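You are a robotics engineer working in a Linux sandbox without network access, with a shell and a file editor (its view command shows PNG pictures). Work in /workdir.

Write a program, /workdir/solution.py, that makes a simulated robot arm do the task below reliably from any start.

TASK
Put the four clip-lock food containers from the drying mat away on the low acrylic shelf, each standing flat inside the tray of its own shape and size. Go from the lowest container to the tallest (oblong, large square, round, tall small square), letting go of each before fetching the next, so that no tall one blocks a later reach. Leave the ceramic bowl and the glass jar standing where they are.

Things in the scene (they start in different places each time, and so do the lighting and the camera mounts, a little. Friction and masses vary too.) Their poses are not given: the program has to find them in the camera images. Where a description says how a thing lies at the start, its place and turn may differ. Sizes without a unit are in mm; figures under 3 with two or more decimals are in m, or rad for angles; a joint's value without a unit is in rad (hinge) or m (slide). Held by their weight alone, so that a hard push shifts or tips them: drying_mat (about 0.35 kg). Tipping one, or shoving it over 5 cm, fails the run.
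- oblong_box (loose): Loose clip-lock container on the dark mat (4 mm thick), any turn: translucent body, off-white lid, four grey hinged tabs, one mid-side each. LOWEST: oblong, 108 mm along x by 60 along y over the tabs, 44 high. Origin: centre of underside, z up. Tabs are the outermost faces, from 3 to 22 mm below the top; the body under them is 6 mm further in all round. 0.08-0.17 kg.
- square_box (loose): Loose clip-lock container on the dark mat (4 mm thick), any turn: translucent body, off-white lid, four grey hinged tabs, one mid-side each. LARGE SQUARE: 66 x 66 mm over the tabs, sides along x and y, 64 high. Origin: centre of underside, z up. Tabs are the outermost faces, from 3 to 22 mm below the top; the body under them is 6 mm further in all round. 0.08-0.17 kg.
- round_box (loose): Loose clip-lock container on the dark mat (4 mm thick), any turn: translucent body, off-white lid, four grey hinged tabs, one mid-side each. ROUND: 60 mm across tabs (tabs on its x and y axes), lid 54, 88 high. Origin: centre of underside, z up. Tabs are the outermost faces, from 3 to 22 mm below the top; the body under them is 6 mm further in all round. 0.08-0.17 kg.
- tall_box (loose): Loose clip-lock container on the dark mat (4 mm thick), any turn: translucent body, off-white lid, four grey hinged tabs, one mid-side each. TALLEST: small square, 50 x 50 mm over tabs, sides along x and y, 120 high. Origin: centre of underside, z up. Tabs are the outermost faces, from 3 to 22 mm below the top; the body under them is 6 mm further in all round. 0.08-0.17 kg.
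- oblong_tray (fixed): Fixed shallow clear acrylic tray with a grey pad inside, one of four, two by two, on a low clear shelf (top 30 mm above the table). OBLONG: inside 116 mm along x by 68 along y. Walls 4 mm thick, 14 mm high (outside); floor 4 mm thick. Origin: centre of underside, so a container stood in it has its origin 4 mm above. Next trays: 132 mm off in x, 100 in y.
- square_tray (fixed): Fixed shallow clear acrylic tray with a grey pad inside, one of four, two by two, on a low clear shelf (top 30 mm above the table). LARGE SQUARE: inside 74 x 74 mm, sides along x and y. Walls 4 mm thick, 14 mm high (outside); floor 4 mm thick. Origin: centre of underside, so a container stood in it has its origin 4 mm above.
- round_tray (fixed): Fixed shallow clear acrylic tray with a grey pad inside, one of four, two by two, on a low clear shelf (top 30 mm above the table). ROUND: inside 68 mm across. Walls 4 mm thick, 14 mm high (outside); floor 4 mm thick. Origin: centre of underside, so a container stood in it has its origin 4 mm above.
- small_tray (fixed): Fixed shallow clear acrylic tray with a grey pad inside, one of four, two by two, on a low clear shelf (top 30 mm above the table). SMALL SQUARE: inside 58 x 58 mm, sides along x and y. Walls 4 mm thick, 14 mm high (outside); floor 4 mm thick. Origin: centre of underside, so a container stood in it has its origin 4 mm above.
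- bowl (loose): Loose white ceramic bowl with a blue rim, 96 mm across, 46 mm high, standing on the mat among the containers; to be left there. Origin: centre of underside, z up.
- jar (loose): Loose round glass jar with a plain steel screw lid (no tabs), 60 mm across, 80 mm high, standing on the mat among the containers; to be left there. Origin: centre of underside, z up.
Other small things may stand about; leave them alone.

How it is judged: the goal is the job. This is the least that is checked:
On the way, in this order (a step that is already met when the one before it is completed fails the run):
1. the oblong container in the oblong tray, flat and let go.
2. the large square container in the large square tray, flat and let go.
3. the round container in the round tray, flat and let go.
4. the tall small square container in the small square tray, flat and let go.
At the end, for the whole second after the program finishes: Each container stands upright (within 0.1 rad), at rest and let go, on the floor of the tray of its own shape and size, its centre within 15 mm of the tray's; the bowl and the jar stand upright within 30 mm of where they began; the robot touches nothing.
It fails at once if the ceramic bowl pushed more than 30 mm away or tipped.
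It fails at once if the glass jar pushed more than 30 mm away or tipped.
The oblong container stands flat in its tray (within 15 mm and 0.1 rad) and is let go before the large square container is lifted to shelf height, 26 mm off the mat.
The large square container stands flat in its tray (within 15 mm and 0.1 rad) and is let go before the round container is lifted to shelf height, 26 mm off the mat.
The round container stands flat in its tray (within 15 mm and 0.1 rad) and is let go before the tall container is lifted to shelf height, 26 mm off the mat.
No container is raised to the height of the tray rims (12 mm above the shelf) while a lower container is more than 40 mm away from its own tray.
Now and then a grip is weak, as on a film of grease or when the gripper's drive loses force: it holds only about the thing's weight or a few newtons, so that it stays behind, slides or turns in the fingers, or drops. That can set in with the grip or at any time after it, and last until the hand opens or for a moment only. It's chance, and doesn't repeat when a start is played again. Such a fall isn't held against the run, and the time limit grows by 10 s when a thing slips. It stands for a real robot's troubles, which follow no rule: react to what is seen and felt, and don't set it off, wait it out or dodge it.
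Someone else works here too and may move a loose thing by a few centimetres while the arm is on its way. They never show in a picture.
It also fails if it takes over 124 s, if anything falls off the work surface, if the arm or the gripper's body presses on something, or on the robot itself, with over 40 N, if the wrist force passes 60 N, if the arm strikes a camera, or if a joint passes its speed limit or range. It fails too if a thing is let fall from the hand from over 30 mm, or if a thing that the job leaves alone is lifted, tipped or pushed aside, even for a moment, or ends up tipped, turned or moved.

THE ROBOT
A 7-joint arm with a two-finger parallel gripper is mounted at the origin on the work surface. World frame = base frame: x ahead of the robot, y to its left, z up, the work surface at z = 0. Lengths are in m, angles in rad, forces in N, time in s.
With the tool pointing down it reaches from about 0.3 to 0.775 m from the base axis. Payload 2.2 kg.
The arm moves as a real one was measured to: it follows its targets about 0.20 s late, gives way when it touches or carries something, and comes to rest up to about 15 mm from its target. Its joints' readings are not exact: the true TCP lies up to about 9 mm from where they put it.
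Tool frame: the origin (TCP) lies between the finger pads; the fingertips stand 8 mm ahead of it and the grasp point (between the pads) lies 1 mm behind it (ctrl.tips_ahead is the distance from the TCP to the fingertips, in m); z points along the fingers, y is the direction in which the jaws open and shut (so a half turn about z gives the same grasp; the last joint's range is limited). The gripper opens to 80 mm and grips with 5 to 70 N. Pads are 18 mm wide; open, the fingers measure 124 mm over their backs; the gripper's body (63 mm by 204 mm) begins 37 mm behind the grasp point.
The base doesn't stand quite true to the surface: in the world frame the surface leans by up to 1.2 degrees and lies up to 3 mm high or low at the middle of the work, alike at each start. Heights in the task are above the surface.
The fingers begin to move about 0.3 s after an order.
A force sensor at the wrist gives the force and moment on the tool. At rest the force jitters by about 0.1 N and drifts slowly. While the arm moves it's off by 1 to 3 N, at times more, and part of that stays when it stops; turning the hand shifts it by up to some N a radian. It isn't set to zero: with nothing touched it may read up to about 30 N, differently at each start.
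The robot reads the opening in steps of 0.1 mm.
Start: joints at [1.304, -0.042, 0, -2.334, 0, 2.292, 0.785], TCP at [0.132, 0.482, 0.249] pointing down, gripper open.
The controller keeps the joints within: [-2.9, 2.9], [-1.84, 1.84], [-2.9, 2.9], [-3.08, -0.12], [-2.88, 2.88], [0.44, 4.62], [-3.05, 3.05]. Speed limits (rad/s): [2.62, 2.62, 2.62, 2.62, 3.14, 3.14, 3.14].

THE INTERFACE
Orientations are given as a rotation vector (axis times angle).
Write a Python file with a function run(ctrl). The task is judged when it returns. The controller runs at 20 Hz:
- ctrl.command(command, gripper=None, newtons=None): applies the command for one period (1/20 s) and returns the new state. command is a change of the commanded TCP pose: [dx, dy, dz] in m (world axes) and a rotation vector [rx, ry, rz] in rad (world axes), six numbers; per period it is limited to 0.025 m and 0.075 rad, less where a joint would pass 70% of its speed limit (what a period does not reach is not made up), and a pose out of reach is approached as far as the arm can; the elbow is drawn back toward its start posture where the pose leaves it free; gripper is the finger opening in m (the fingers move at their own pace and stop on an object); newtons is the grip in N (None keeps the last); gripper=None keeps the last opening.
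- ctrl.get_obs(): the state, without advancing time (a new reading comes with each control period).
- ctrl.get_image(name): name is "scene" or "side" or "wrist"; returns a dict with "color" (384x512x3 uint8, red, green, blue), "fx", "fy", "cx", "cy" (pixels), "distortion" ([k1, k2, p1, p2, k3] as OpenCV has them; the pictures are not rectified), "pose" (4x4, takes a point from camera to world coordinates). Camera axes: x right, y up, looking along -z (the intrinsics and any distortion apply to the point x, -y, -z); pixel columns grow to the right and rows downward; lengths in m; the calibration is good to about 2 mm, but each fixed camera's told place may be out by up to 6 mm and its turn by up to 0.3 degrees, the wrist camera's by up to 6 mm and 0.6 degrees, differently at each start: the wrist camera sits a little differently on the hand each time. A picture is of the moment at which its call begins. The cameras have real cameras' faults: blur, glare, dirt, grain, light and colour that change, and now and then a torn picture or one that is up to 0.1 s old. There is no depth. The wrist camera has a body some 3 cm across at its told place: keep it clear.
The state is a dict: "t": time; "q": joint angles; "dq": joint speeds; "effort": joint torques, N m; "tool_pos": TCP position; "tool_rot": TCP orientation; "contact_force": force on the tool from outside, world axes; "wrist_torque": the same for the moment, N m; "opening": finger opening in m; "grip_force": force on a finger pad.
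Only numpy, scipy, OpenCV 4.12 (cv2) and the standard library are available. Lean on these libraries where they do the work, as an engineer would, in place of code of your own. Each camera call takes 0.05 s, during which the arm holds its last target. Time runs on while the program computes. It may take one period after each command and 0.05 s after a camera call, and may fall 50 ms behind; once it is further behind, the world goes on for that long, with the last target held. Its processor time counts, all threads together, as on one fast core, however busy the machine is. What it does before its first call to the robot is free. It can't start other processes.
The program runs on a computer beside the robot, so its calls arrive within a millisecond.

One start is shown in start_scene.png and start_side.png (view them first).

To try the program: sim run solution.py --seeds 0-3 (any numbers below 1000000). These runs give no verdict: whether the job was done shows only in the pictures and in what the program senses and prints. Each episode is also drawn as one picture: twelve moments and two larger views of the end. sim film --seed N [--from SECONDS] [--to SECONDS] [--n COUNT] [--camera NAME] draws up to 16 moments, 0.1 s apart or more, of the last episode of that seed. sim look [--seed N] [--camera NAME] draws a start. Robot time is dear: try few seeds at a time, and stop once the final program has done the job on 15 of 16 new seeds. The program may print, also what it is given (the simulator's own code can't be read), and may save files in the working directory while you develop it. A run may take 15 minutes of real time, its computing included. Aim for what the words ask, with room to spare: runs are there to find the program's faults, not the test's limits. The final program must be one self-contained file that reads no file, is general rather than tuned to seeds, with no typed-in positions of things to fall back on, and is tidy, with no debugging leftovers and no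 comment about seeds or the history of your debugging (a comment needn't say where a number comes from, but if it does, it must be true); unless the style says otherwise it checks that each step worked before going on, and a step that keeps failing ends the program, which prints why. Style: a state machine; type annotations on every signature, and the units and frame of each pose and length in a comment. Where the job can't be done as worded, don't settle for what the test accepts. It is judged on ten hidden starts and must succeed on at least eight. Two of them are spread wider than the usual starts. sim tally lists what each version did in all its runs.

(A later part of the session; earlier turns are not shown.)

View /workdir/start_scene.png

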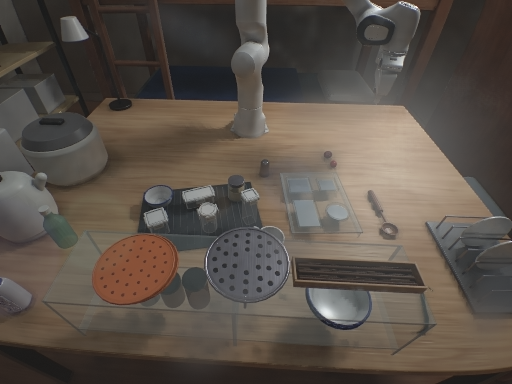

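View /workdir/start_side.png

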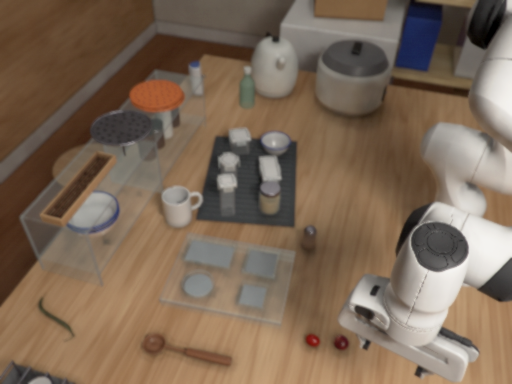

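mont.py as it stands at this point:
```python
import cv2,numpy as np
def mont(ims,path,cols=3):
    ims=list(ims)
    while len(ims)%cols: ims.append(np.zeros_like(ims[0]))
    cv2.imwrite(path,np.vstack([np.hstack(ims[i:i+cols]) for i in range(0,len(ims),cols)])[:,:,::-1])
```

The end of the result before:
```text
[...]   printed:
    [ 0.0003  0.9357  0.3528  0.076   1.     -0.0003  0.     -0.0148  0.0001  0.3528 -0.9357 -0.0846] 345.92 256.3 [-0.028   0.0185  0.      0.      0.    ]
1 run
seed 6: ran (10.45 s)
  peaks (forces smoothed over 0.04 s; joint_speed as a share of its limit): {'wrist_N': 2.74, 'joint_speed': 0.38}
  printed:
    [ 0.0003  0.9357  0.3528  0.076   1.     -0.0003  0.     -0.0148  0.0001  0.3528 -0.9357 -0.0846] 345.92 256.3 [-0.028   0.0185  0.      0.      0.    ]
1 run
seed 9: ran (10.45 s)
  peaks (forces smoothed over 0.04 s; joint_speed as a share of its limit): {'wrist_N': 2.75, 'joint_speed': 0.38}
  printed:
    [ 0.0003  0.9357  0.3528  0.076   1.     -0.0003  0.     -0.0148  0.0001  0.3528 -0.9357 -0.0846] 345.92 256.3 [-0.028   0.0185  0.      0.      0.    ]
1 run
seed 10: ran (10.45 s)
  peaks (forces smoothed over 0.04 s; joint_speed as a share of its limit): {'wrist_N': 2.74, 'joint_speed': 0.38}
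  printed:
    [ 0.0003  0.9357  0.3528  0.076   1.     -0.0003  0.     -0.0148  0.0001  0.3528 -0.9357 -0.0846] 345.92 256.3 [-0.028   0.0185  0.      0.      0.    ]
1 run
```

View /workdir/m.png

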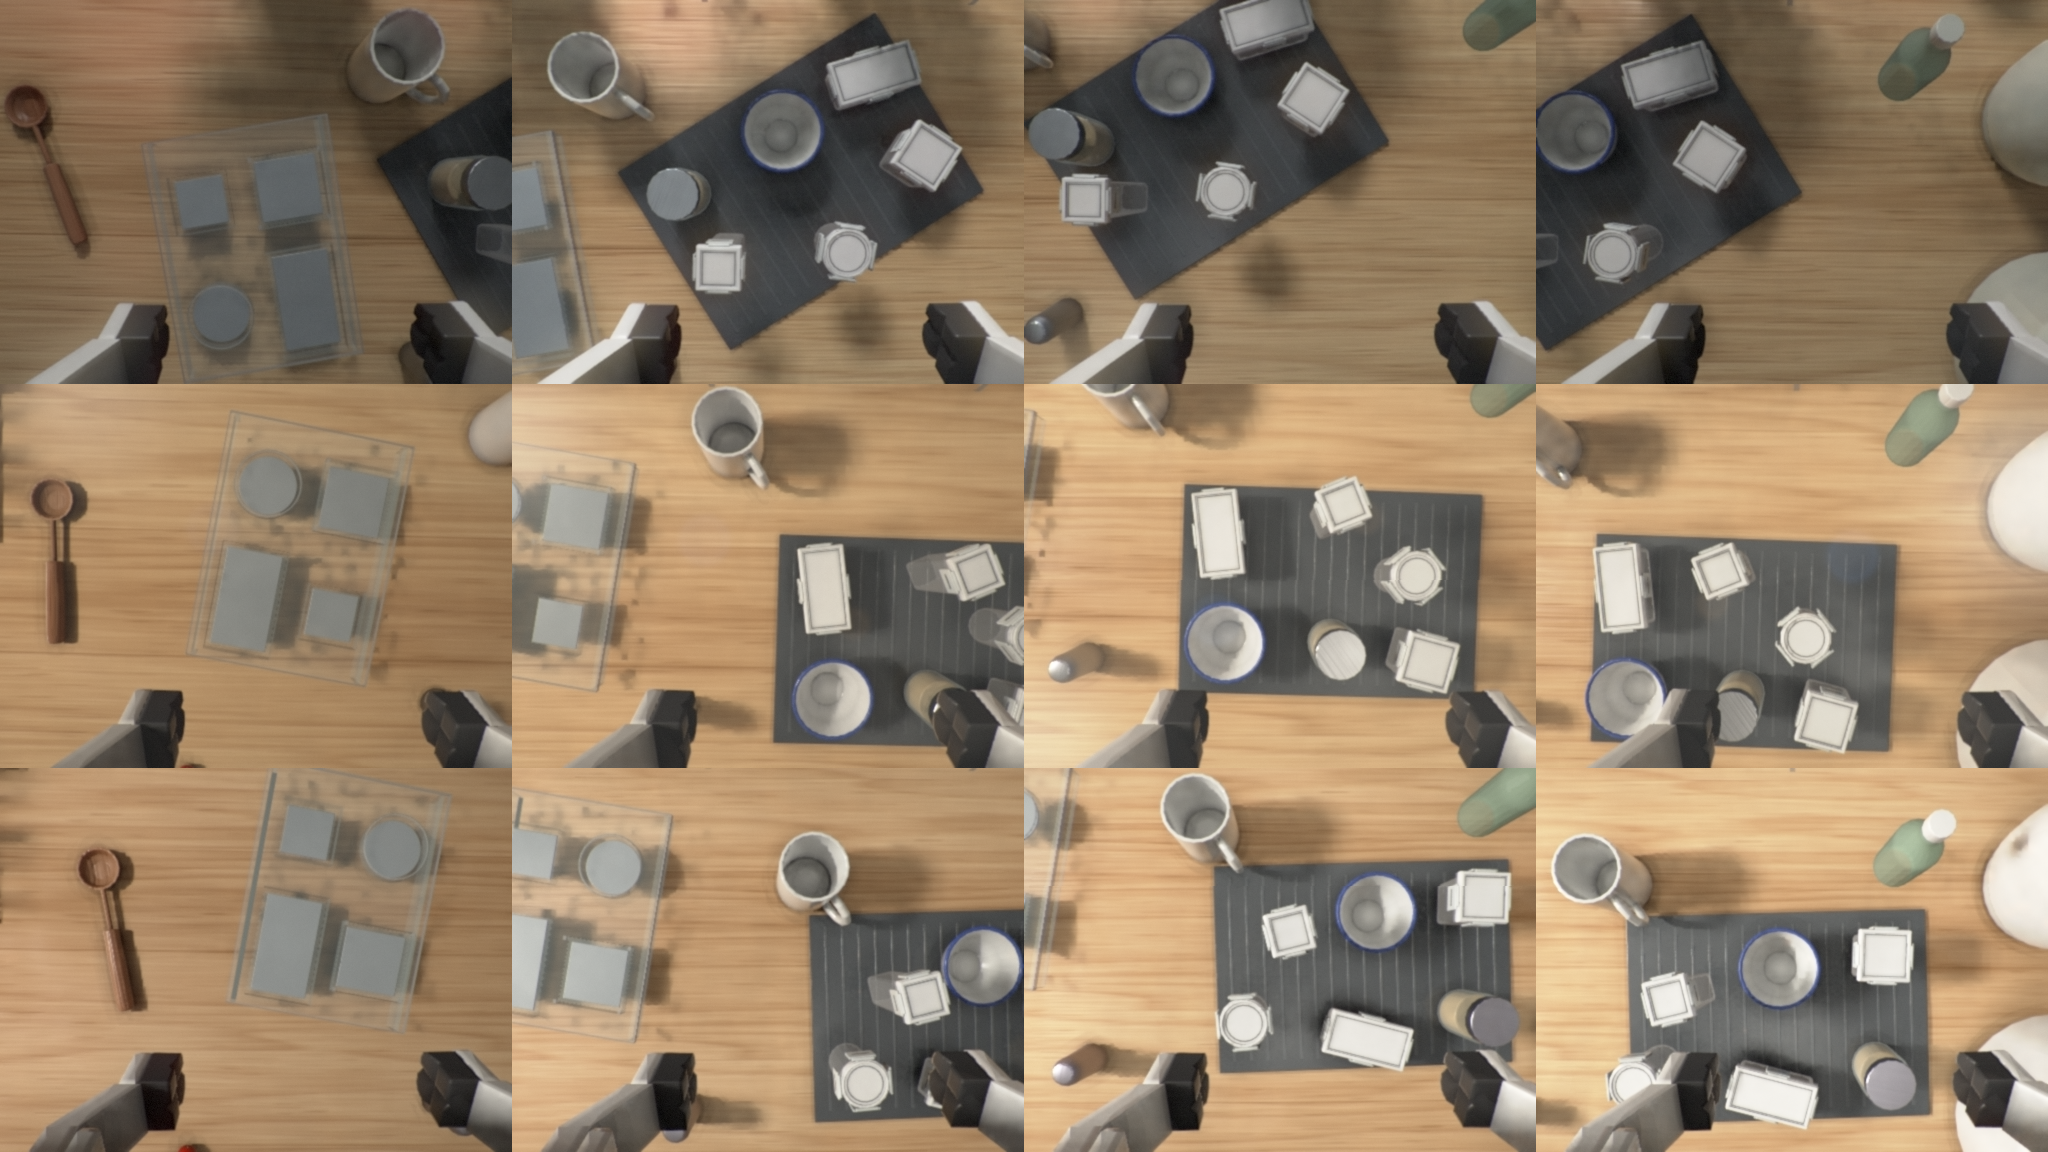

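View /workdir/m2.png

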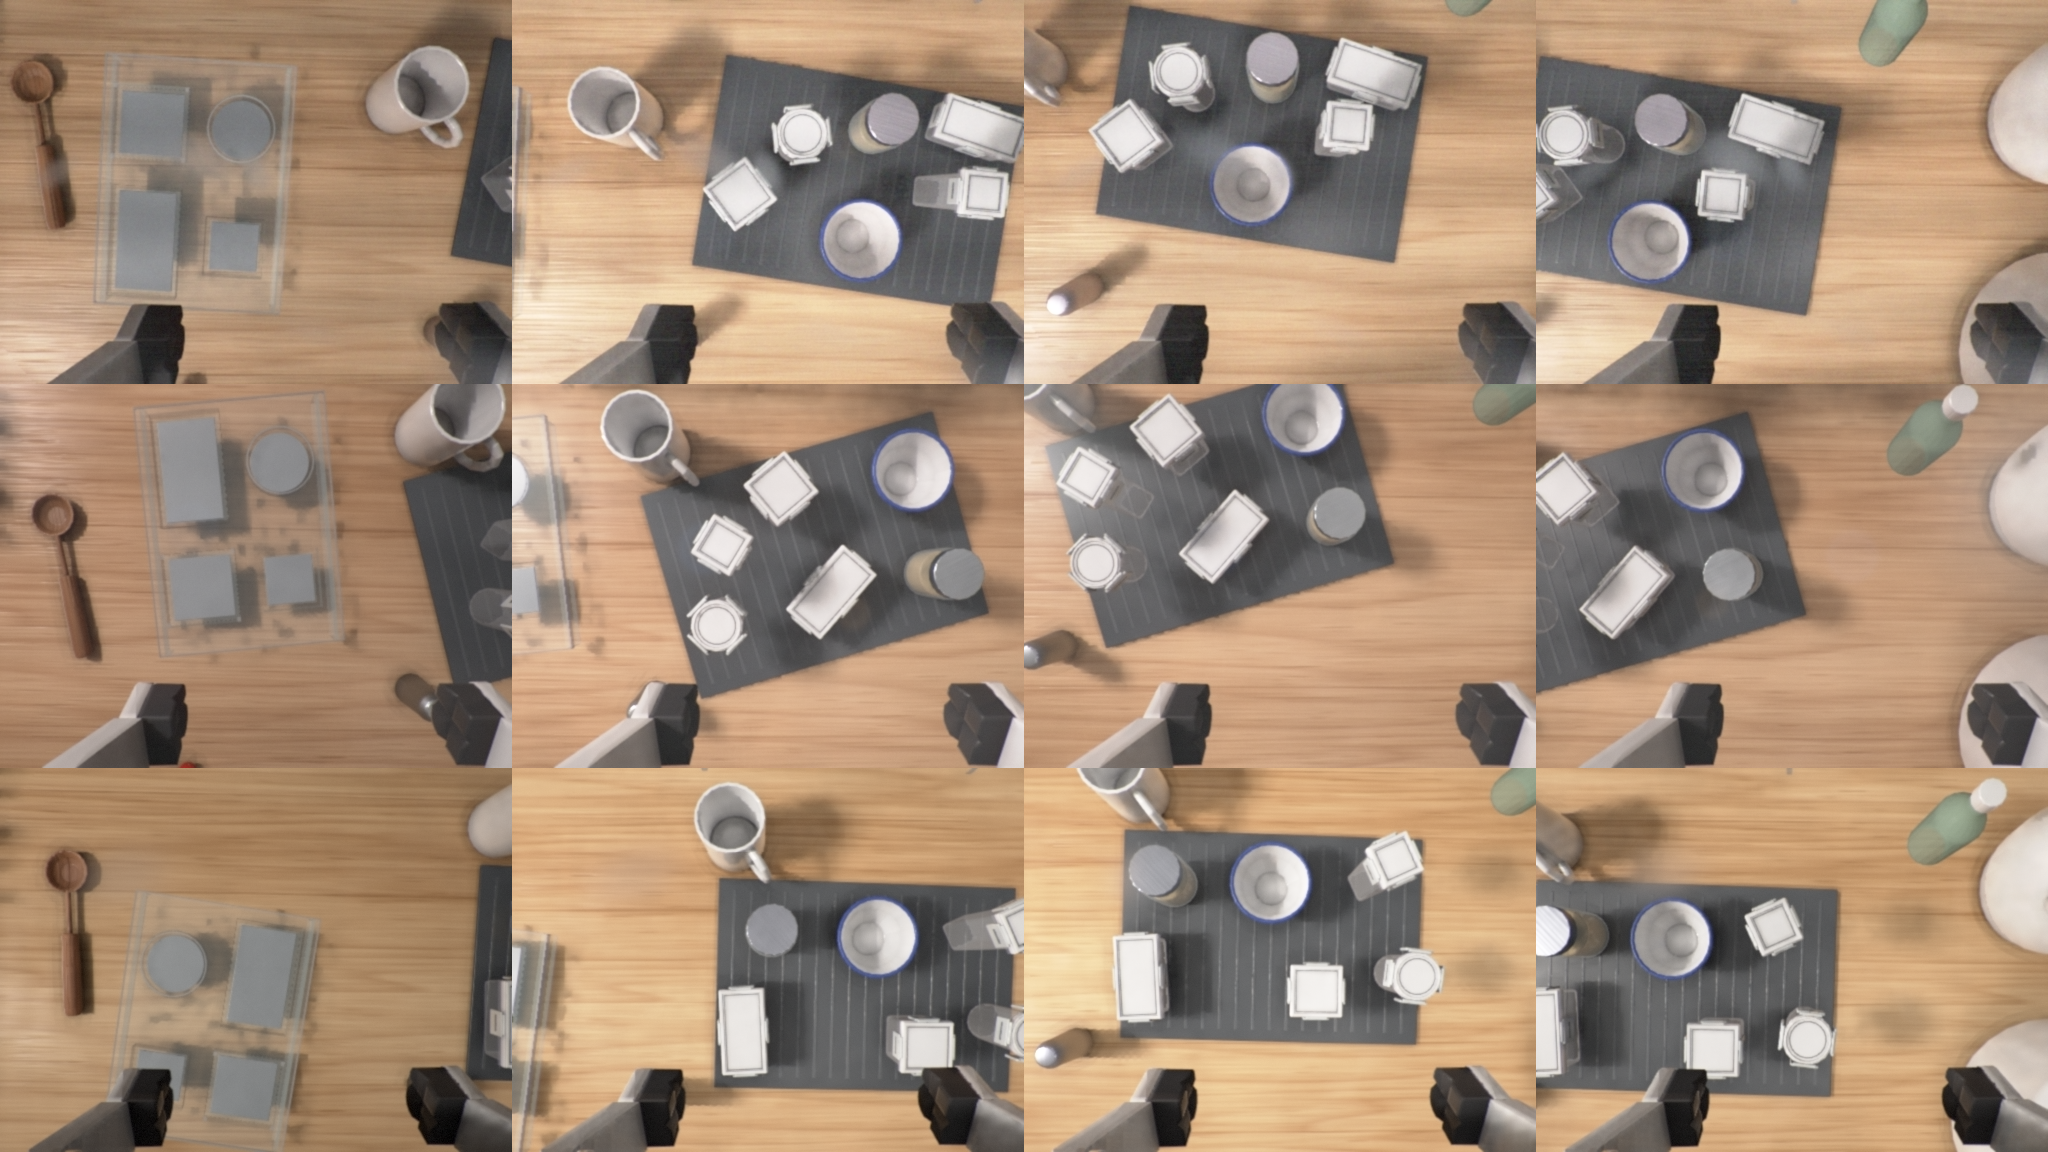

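```bash
cd /workdir; cat > dev1.py <<'E'
import pickle,numpy as np,cv2,time
from mont import mont
def load(s):
    rec,log=pickle.load(open(f'data/s{s}.pk','rb')); return rec
def ortho(im,x0,y0,z,res,nx,ny,yaw=0):
    u,v=np.meshgrid((np.arange(nx)-(nx-1)/2)*res,(np.arange(ny)-(ny-1)/2)*res)
    c,s=np.cos(yaw),np.sin(yaw)
    P=np.stack([x0+c*u-s*v,y0+s*u+c*v,0*u+z],-1)
    T=im['pose'];Q=(P-T[:3,3])@T[:3,:3]
    a,b=Q[...,0]/-Q[...,2],Q[...,1]/Q[...,2]
    r=a*a+b*b;d=1+im['distortion'][0]*r+im['distortion'][1]*r*r
    U,V=(im['fx']*a*d+im['cx']).astype('f4'),(im['fy']*b*d+im['cy']).astype('f4')
    return cv2.remap(im['color'],U,V,cv2.INTER_CUBIC),(U>0)&(U<511)&(V>0)&(V<383)
def back(im,u,v,z):
    K=np.array([[im['fx'],0,im['cx']],[0,im['fy'],im['cy']],[0,0,1]])
    a,b=cv2.undistortPoints(np.array([[[u,v]]],float),K,im['distortion']).ravel()
    T=im['pose'];d=T[:3,:3]@[a,-b,-1];return T[:3,3]+d*(z-T[2,3])/d[2]
if __name__=='__main__':
    import glob
    rec,log=pickle.load(open(glob.glob('data/ex0*')[0],'rb'))
    out=[]
    def add(im,u,v,z,yaw=0):
        p=back(im,u,v,z);print(p);o,_=ortho(im,p[0],p[1],z,.00025,520,520,yaw)
        o=np.clip((o.astype('f4')-60)*1.3,0,255).astype('u1')
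        for k in range(0,520,40): o[:8,k+19]=(255,0,0);o[k+19,:8]=(255,0,0)
        out.append(o)
    im=rec[15][2]
    add(im,282,200,.092);add(im,388,175,.048)
    im=load(4)[9][2];add(im,462,130,.068);add(im,266,164,.124);add(im,342,271,.048,1.35)
    im=rec[17][2];add(im,108,193,.035,-.12)
    mont(out,'m.png',3)
E
python3 dev1.py
```

View /workdir/m.png

```text
[ 0.48760533 -0.20721968  0.092     ]
[ 0.4922147  -0.29393457  0.048     ]
[ 0.54078386 -0.46588364  0.068     ]
[ 0.49936556 -0.23760655  0.124     ]
[ 0.3761431  -0.33103099  0.048     ]
[0.39861412 0.28372289 0.035     ]
```

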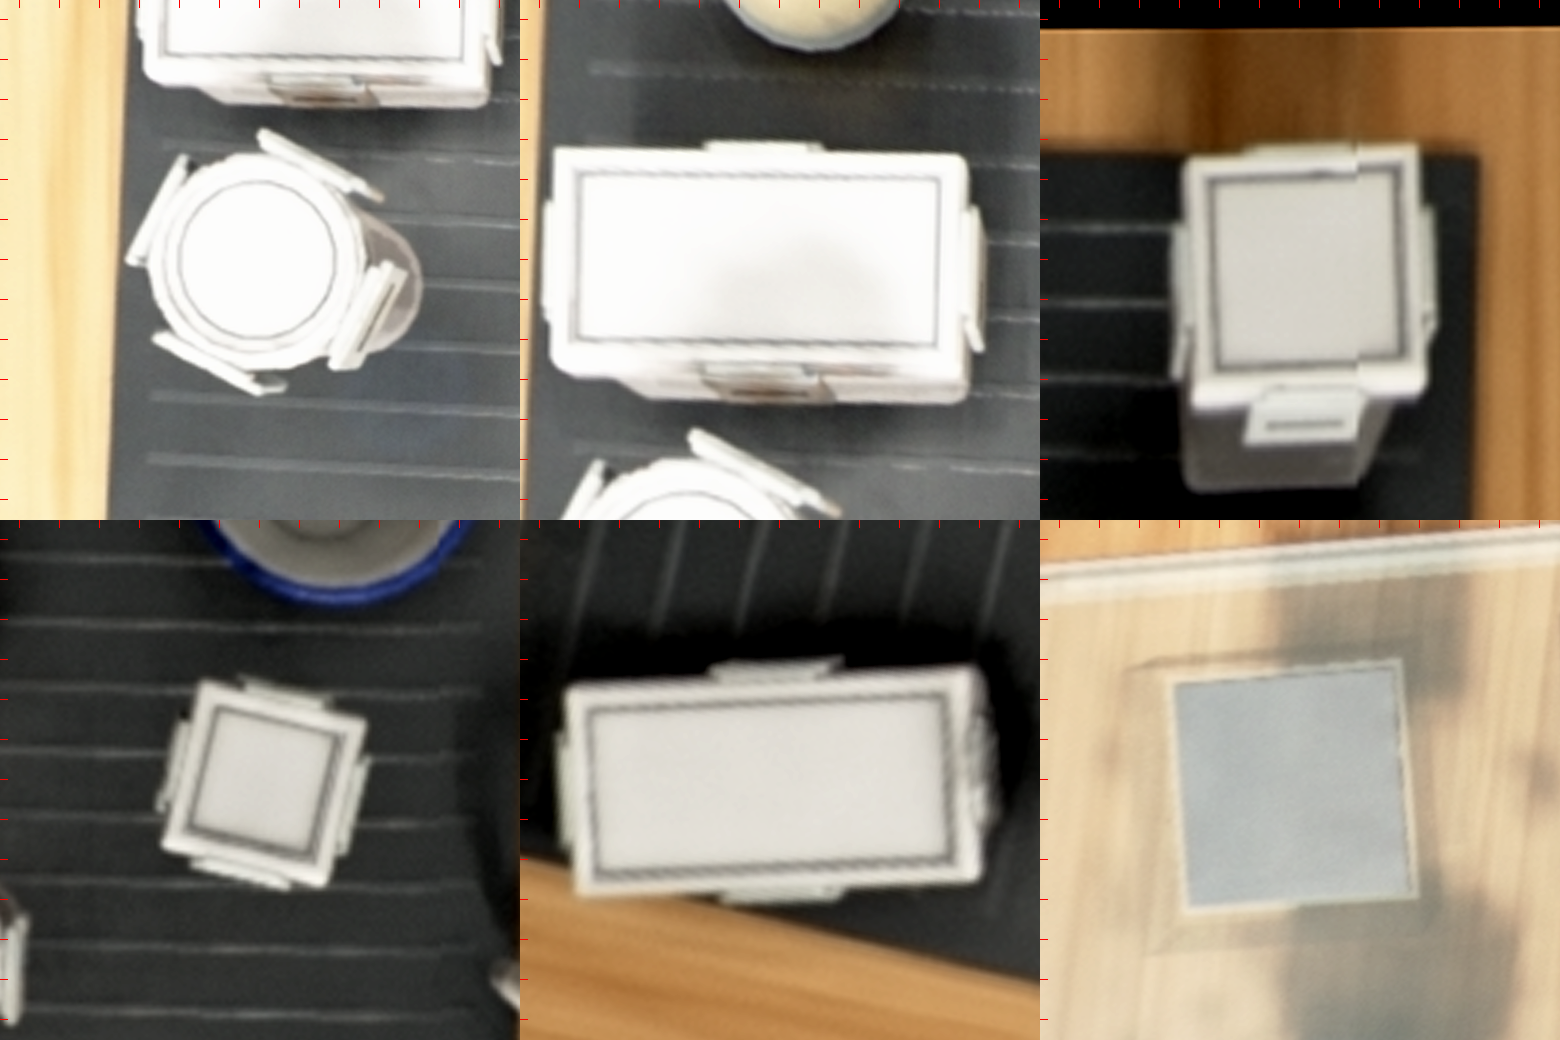

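```bash
cd /workdir; cat > ex2.py <<'E'
import numpy as np, pickle, time
from scipy.spatial.transform import Rotation as R
def run(ctrl):
    np.set_printoptions(precision=4,suppress=True,linewidth=150)
    o=ctrl.get_obs()
    rec=[]
    def snap(n='wrist'):
        o=ctrl.get_obs(); ims=[ctrl.get_image(n) for _ in range(3)]; im=ims[0]; im['color']=np.median([i['color'] for i in ims],0).astype('u1'); rec.append((n,o,im))
    log=[]
    for g in (0.08,0.06,0.04,0.02,0.002):
        for k in range(16): o=ctrl.command(np.zeros(6),g); log.append((np.zeros(3),o))
        snap()
    ctrl.command(np.zeros(6),0.08)
    p=np.array(o['tool_pos']);r=R.from_rotvec(o['tool_rot']);yw=1.304
    def go(tp,yaw,v=0.35,servo=0):
        nonlocal p,r,yw
        tr=R.from_euler('z',yaw)*R.from_euler('x',np.pi)
        d=np.array(tp)-p; w=(tr*r.inv()).as_rotvec()
        n=int(max(np.linalg.norm(d)/v,np.linalg.norm(w)/0.9,0.4)*1.5*20)
        s=np.linspace(0,1,n+1); s=s*s*(3-2*s)
        for k in np.diff(s):
            o=ctrl.command(np.r_[d*k,w*k]); p=p+d*k; log.append((p.copy(),o))
        p=np.array(tp,float);r=tr
        for k in range(6):
            o=ctrl.command(np.zeros(6)); log.append((p.copy(),o))
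        for k in range(22 if servo else 3):
            e=np.r_[p-o['tool_pos'],(r*R.from_rotvec(o['tool_rot']).inv()).as_rotvec()]
            if servo and k%2==0: print(k,(e*1000).round(1))
            o=ctrl.command(e*servo); log.append((p.copy(),o))
        snap()
    for y in (1.3,.3,-.7,-1.7): go((.46,-.3,.24),y)
    go((.46,-.3,.18),-1.7,servo=.15)
    go((.47,-.28,.18),-1.0,servo=.25)
    go((.46,-.3,.18),0,servo=.2)
    pickle.dump((rec,log),open(f'data/cal.pk','wb'))
E
sim run ex2.py --seeds 4
python3 -c "
import pickle,glob
from mont import *
rec,log=pickle.load(open(f'data/cal.pk','rb'))
print([round(o['opening']*1000,1) for p,o in log[:80]])
mont([r[2]['color'] for r in rec],'m.png',4)
mont([cv2.resize(r[2]['color'][264:,112:],None,fx=4,fy=4,interpolation=cv2.INTER_CUBIC) for r in (rec[0],rec[2],rec[4])],'m2.png',1)
"
```

View /workdir/m.png

View /workdir/m2.png

```text
seed 4: ran (25.1 s)
  peaks (forces smoothed over 0.04 s; joint_speed as a share of its limit): {'wrist_N': 0.92, 'joint_speed': 0.3}
  printed:
    0 [  1.1  -3.3   2.7 -19.3 -13.2  -9.1]
    2 [  0.9  -3.2   2.7 -19.3 -12.2  -8.9]
    4 [  0.4  -2.7   2.4 -17.9  -9.2  -8.2]
    6 [ -0.3  -1.8   2.  -15.2  -5.   -5.7]
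    8 [ -0.9  -0.7   1.6 -11.3  -1.6  -3.1]
    10 [-1.2  0.2  1.3 -7.   0.3 -0.9]
    12 [-1.5  0.8  1.  -3.3  0.9  0.5]
    14 [-1.6  1.2  0.9 -0.7  0.8  1.3]
    16 [-1.7  1.2  0.9  0.8  0.4  1.5]
    18 [-1.7  1.2  0.9  1.4 -0.1  1.4]
    20 [-1.7  1.2  1.   1.6 -0.3  1.1]
    0 [-2.8  0.4 -0.2 -7.5 10.7 32.5]
    2 [-2.8  0.4 -0.2 -7.5 10.7 29.3]
    4 [-2.5  0.4 -0.1 -6.3  9.6 21.7]
    6 [-1.7  0.4  0.2 -3.3  6.8 10.1]
    8 [-0.6  0.3  0.4  0.   3.6 -0.9]
    10 [ 0.3  0.2  0.5  2.6  1.2 -8.5]
    12 [  0.8   0.1   0.4   3.9   0.1 -11.5]
    14 [  1.    0.1   0.1   4.2   0.2 -11.7]
    16 [  0.9   0.1  -0.1   4.5   0.5 -11.7]
    18 [  0.9   0.1  -0.1   4.5   0.6 -11.7]
    20 [  0.9   0.1  -0.1   4.5   0.6 -11.7]
    0 [ 2.6 -1.1 -0.3 -1.7  4.8 19.1]
    2 [ 2.6 -1.1 -0.3 -1.7  4.8 16.6]
    4 [ 2.6 -1.1 -0.3 -1.7  4.9 13. ]
    6 [ 2.6 -1.1 -0.3 -1.7  4.8  8.1]
    8 [ 2.6 -1.1 -0.3 -1.6  4.9  3.6]
    10 [ 2.4 -0.9 -0.6 -1.3  5.4  0.3]
    12 [ 1.9 -0.6 -1.1 -0.5  6.6 -1.5]
    14 [ 1.2 -0.2 -1.8  0.4  7.9 -1.9]
    16 [ 0.5 -0.2 -2.3  1.1  9.1 -2.5]
    18 [-0.1 -0.5 -2.6  1.5  9.7 -3.6]
    20 [-0.4 -1.1 -2.6  1.1  9.1 -4.8]
seed 4 drawn, picture: /workdir/pics/film_8_4.png
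1 run
[80.5, 80.5, 80.5, 80.5, 80.5, 80.5, 80.2, 80.1, 80.1, 80.1, 80.1, 80.1, 80.1, 80.1, 80.1, 80.1, 80.1, 80.1, 80.1, 80.1, 80.1, 80.1, 77.9, 73.8, 69.1, 64.3, 61.6, 60.5, 60.2, 60.1, 60.1, 60.1, 59.9, 59.9, 59.9, 59.9, 59.9, 59.9, 57.8, 53.9, 49.1, 44.3, 41.4, 40.5, 40.2, 40.1, 40.0, 40.0, 40.0, 40.0, 40.0, 40.0, 40.0, 40.0, 37.8, 33.9, 29.2, 24.3, 21.5, 20.5, 20.1, 20.1, 20.0, 20.0, 20.0, 20.0, 20.0, 20.0, 20.0, 20.0, 17.8, 13.8, 9.2, 4.9, 3.0, 2.3, 2.2, 2.0, 2.0, 2.0]
```

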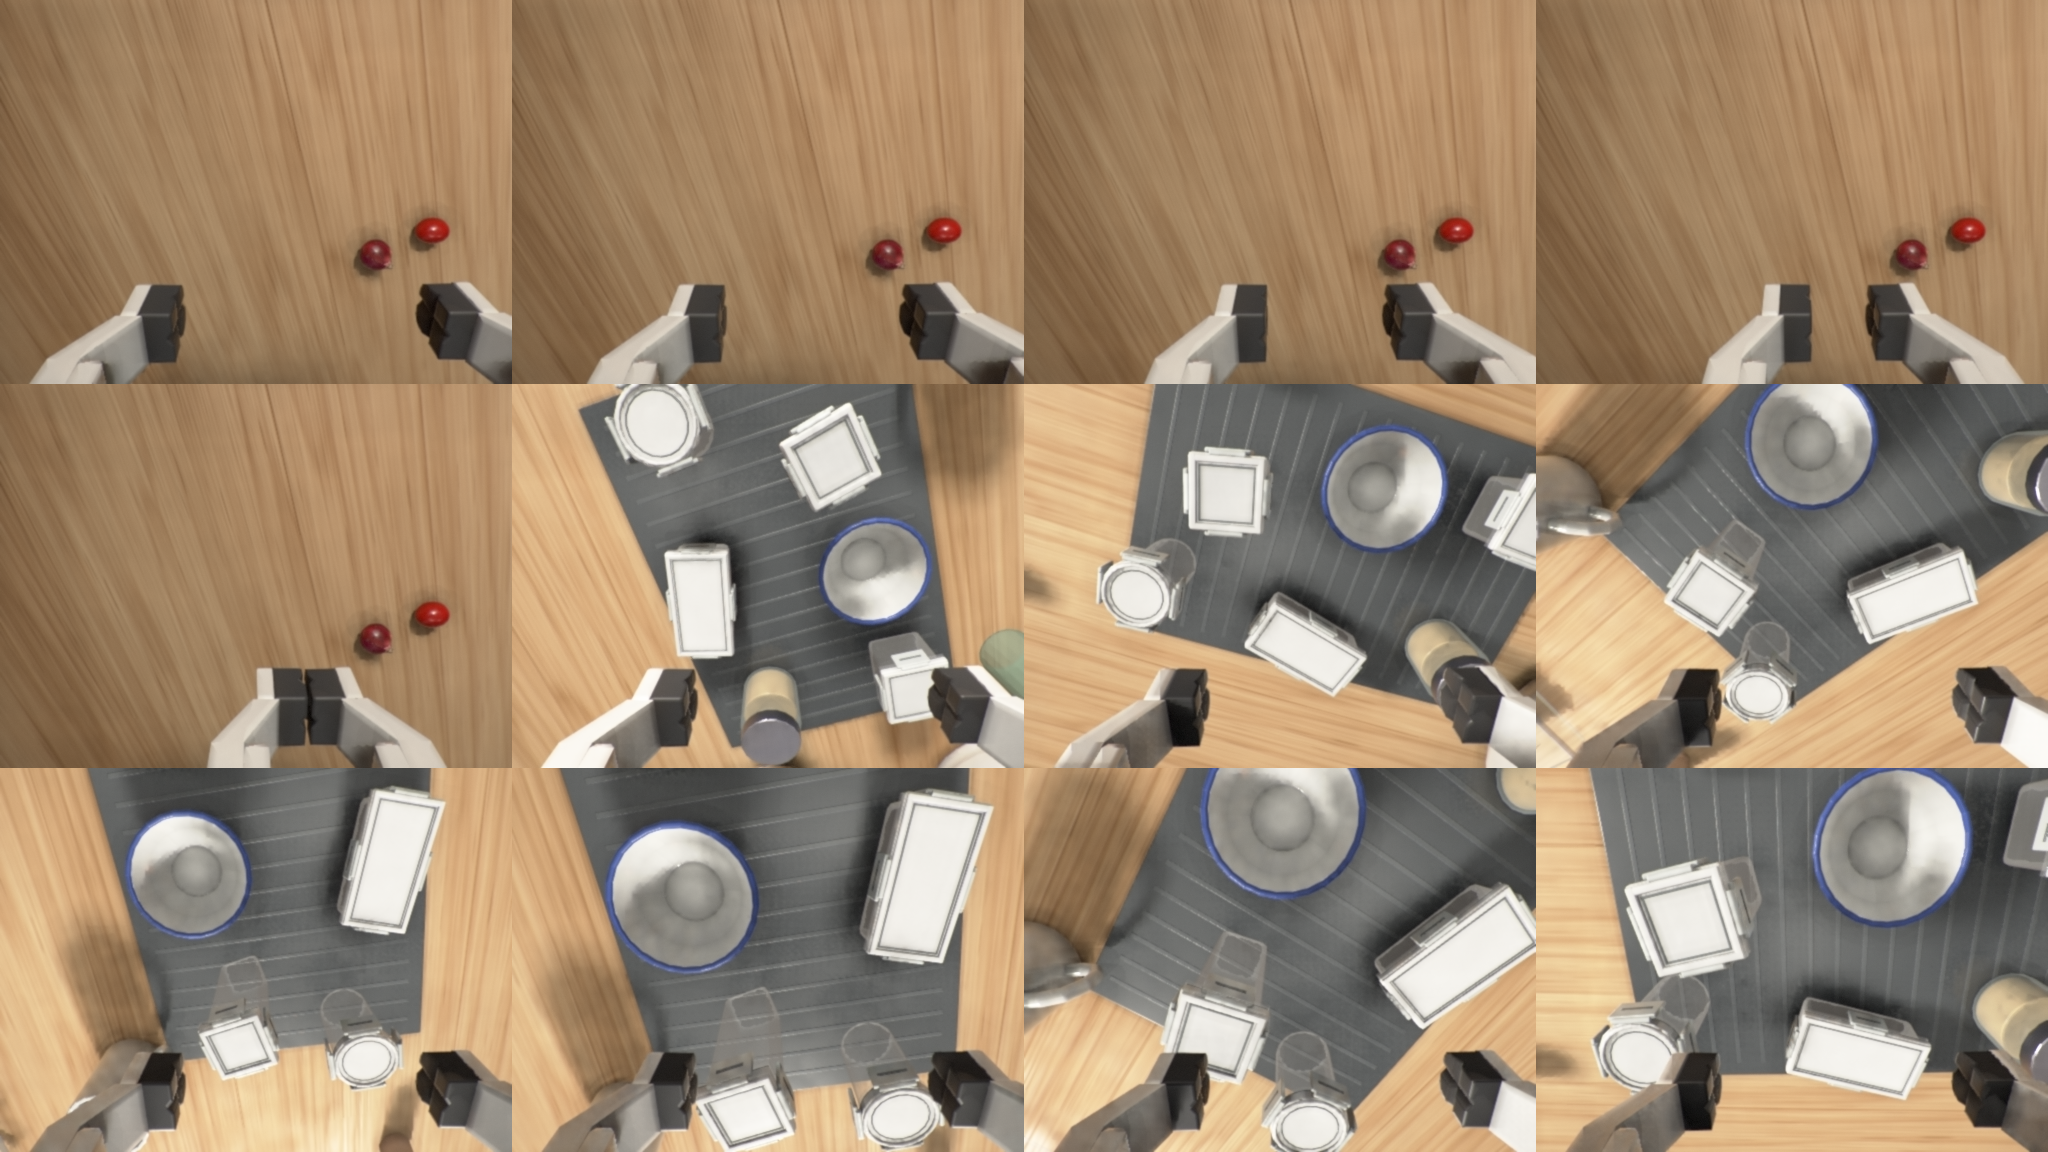

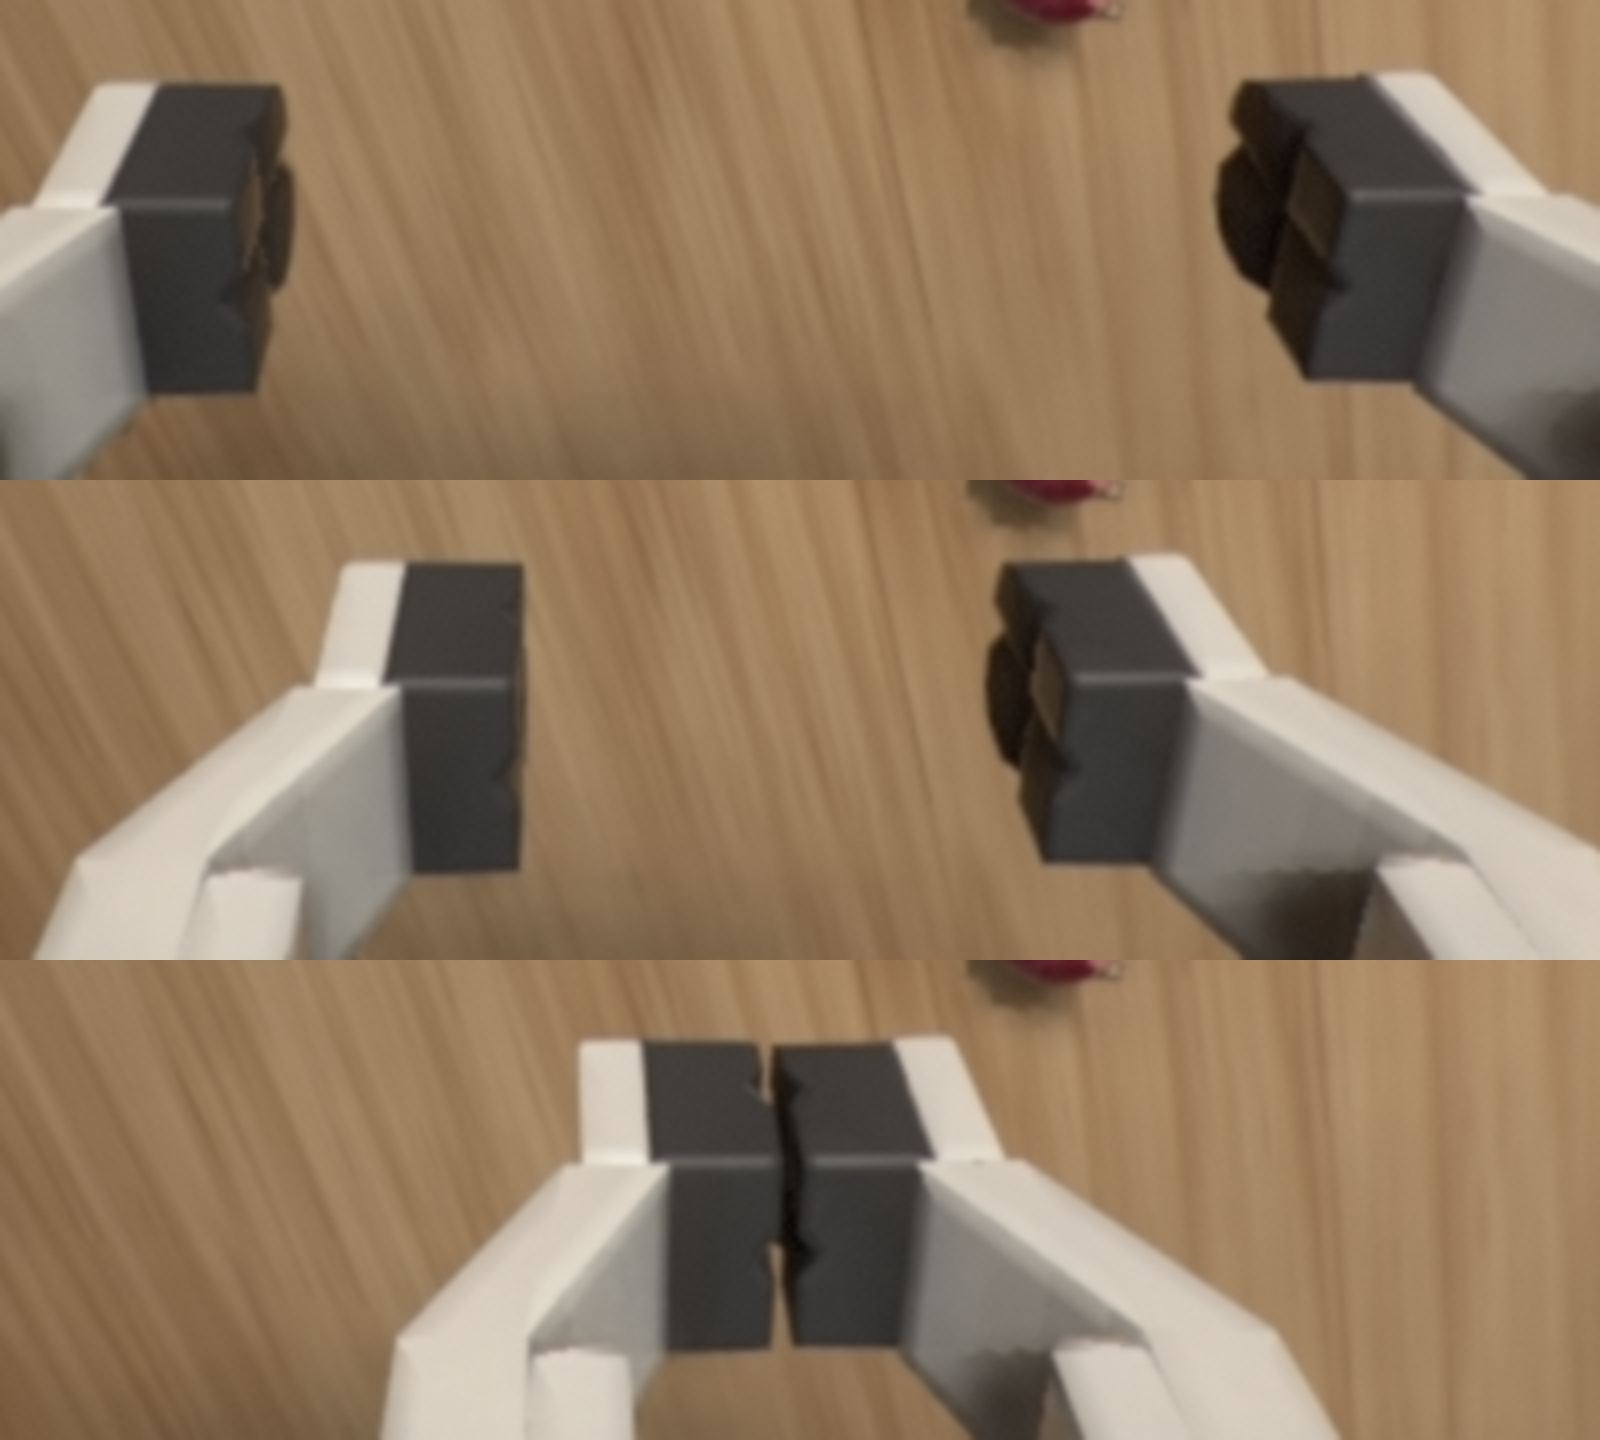

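```bash
cd /workdir; cat > dev2.py <<'E'
import numpy as np,pickle
from scipy.optimize import least_squares
from scipy.spatial.transform import Rotation as R
np.set_printoptions(precision=4,suppress=True,linewidth=150)
rec,log=pickle.load(open('data/cal.pk','rb'))
n,o,im=rec[0]
def TT(o):
    T=np.eye(4);T[:3,:3]=R.from_rotvec(o['tool_rot']).as_matrix();T[:3,3]=o['tool_pos'];return T
X=np.linalg.inv(TT(o))@im['pose']
D=[(80.1,0,dict(B=(157,86),D=(105,202),F=(148,394),E=(255,391),A=(278,86),C=(230,203)),dict(A=(1243,82),B=(1365,78),C=(1352,196),D=(1478,194),E=(1308,379),F=(1415,380))),
(40,480,dict(B=(406,563),A=(523,565),D=(383,683),C=(508,683),F=(413,873),E=(518,869)),dict(A=(1005,563),B=(1126,560),C=(1072,678),D=(1200,676),E=(1045,862),F=(1150,863))),
(2,960,dict(B=(642,1041),A=(757,1043),D=(650,1161),C=(773,1161),F=(667,1352),E=(768,1348)),dict(A=(776,1045),B=(893,1042),C=(808,1160),D=(935,1158),E=(797,1344),F=(903,1346)))]
def proj(P,x):
    Q=(P/1000-X[:3,3]-x[:3]/1000)@(X[:3,:3]@R.from_rotvec(x[3:6]/1000).as_matrix())
    a,b=Q[0]/-Q[2],Q[1]/Q[2];r=a*a+b*b;d=1-.028*r+.0185*r*r
    return np.array([im['fx']*a*d+im['cx'],im['fy']*b*d+im['cy']])
def f(x):
    w,z0,i0,i1,t0,t1,t2=x[6:];r=[]
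    G=dict(A=(w,i0,8),B=(w,t0,8),C=(w,i1,z0),D=(w,t1,z0),E=(-w,i1,z0),F=(-w,t2,z0))
    for op,off,L,Rr in D:
        for sg,d in((-1,L),(1,Rr)):
            for k,(u,v) in d.items():
                g=G[k];r+=list(proj(np.array([g[0],sg*(op/2+g[1]),g[2]]),x)-[(u+.5)/4-.5+112,(v-off+.5)/4-.5+264])
    return np.r_[r,x[3:6]/12]
s=least_squares(f,np.r_[np.zeros(6),9,-10,1,1,9,9,9]);print(s.x,np.std(s.fun)); print(np.sqrt(np.diag(np.linalg.inv(s.jac.T@s.jac)))*.4)
# back-project the silhouette of the inner faces onto y = +-(opening/2+0.3)
def fk(q):
    T=np.eye(4)
    for a,d,al,th in zip([0,0,0,.0825,-.0825,0,.088,0],[.333,0,.316,0,.384,0,0,.2104],[0,-1,1,1,-1,1,1,0],list(q)+[-np.pi/4]):
        c,s_,ca,sa=np.cos(th),np.sin(th),np.cos(al*np.pi/2),np.sin(al*np.pi/2)
        T=T@np.array([[c,-s_,0,a],[s_*ca,c*ca,-sa,-d*sa],[s_*sa,c*sa,ca,d*ca],[0,0,0,1]])
    return T
for n,o,_ in rec[4:8]: print((np.linalg.inv(fk(o['q']))@TT(o))[:3].ravel())
x=s.x
for sg,pts in((1,[(1243,82),(1232,105),(1233,125),(1245,145),(1225,162),(1217,200),(1222,240),(1243,272),(1270,290),(1268,318),(1308,379)]),(-1,[(278,86),(286,110),(286,135),(280,160),(292,178),(295,215),(288,265),(274,292),(270,325),(255,391)])):
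  for u,v in pts:
    t=np.array([(u+.5)/4-.5+112,(v+.5)/4-.5+264])
    q=least_squares(lambda p:np.r_[proj(p,x)-t,(p[1]-sg*40.5)],[0,40*sg,0]);print(q.x.round(1))
E
python3 dev2.py
```

```text
[-1.1056 -0.5196 -2.8422 16.8179 -2.3281 -6.4922  8.6744 -6.3931 -0.4317  0.1645  9.2731  9.2825  8.0927] 0.5394038707765919
[0.3393 0.232  0.3368 3.6114 1.8459 0.9045 0.0426 0.0993 0.0614 0.0436 0.0701 0.0605 0.065 ]
[ 1.     -0.      0.      0.      0.      1.     -0.     -0.     -0.      0.      1.      0.0008]
[ 1.     -0.      0.      0.      0.      1.     -0.      0.     -0.      0.      1.      0.0008]
[ 1.     -0.      0.      0.      0.      1.     -0.     -0.     -0.      0.      1.      0.0008]
[ 1.     -0.     -0.     -0.      0.      1.     -0.     -0.      0.      0.      1.      0.0008]
[ 6.5 40.5 10.5]
[ 3.5 40.5 11.5]
[ 2.  40.5 10.8]
[ 1.8 40.5  8.4]
[-1.9 40.5 10.9]
[-6.  40.5 11.1]
[-8.7 40.5  9.1]
[-8.6 40.5  5.1]
[-6.7 40.5  1. ]
[-9.1 40.5  0.5]
[-8.9 40.5 -6. ]
[  6.5 -40.5  11.1]
[  2.7 -40.5  13.1]
[  0.7 -40.5  12.3]
[  0.3 -40.5   9.5]
[ -4.3 -40.5  12.9]
[ -8.2 -40.5  12.8]
[-10.1 -40.5   8.7]
[ -8.2 -40.5   3.5]
[ -9.6 -40.5   1.3]
[-10.4 -40.5  -4.7]
```

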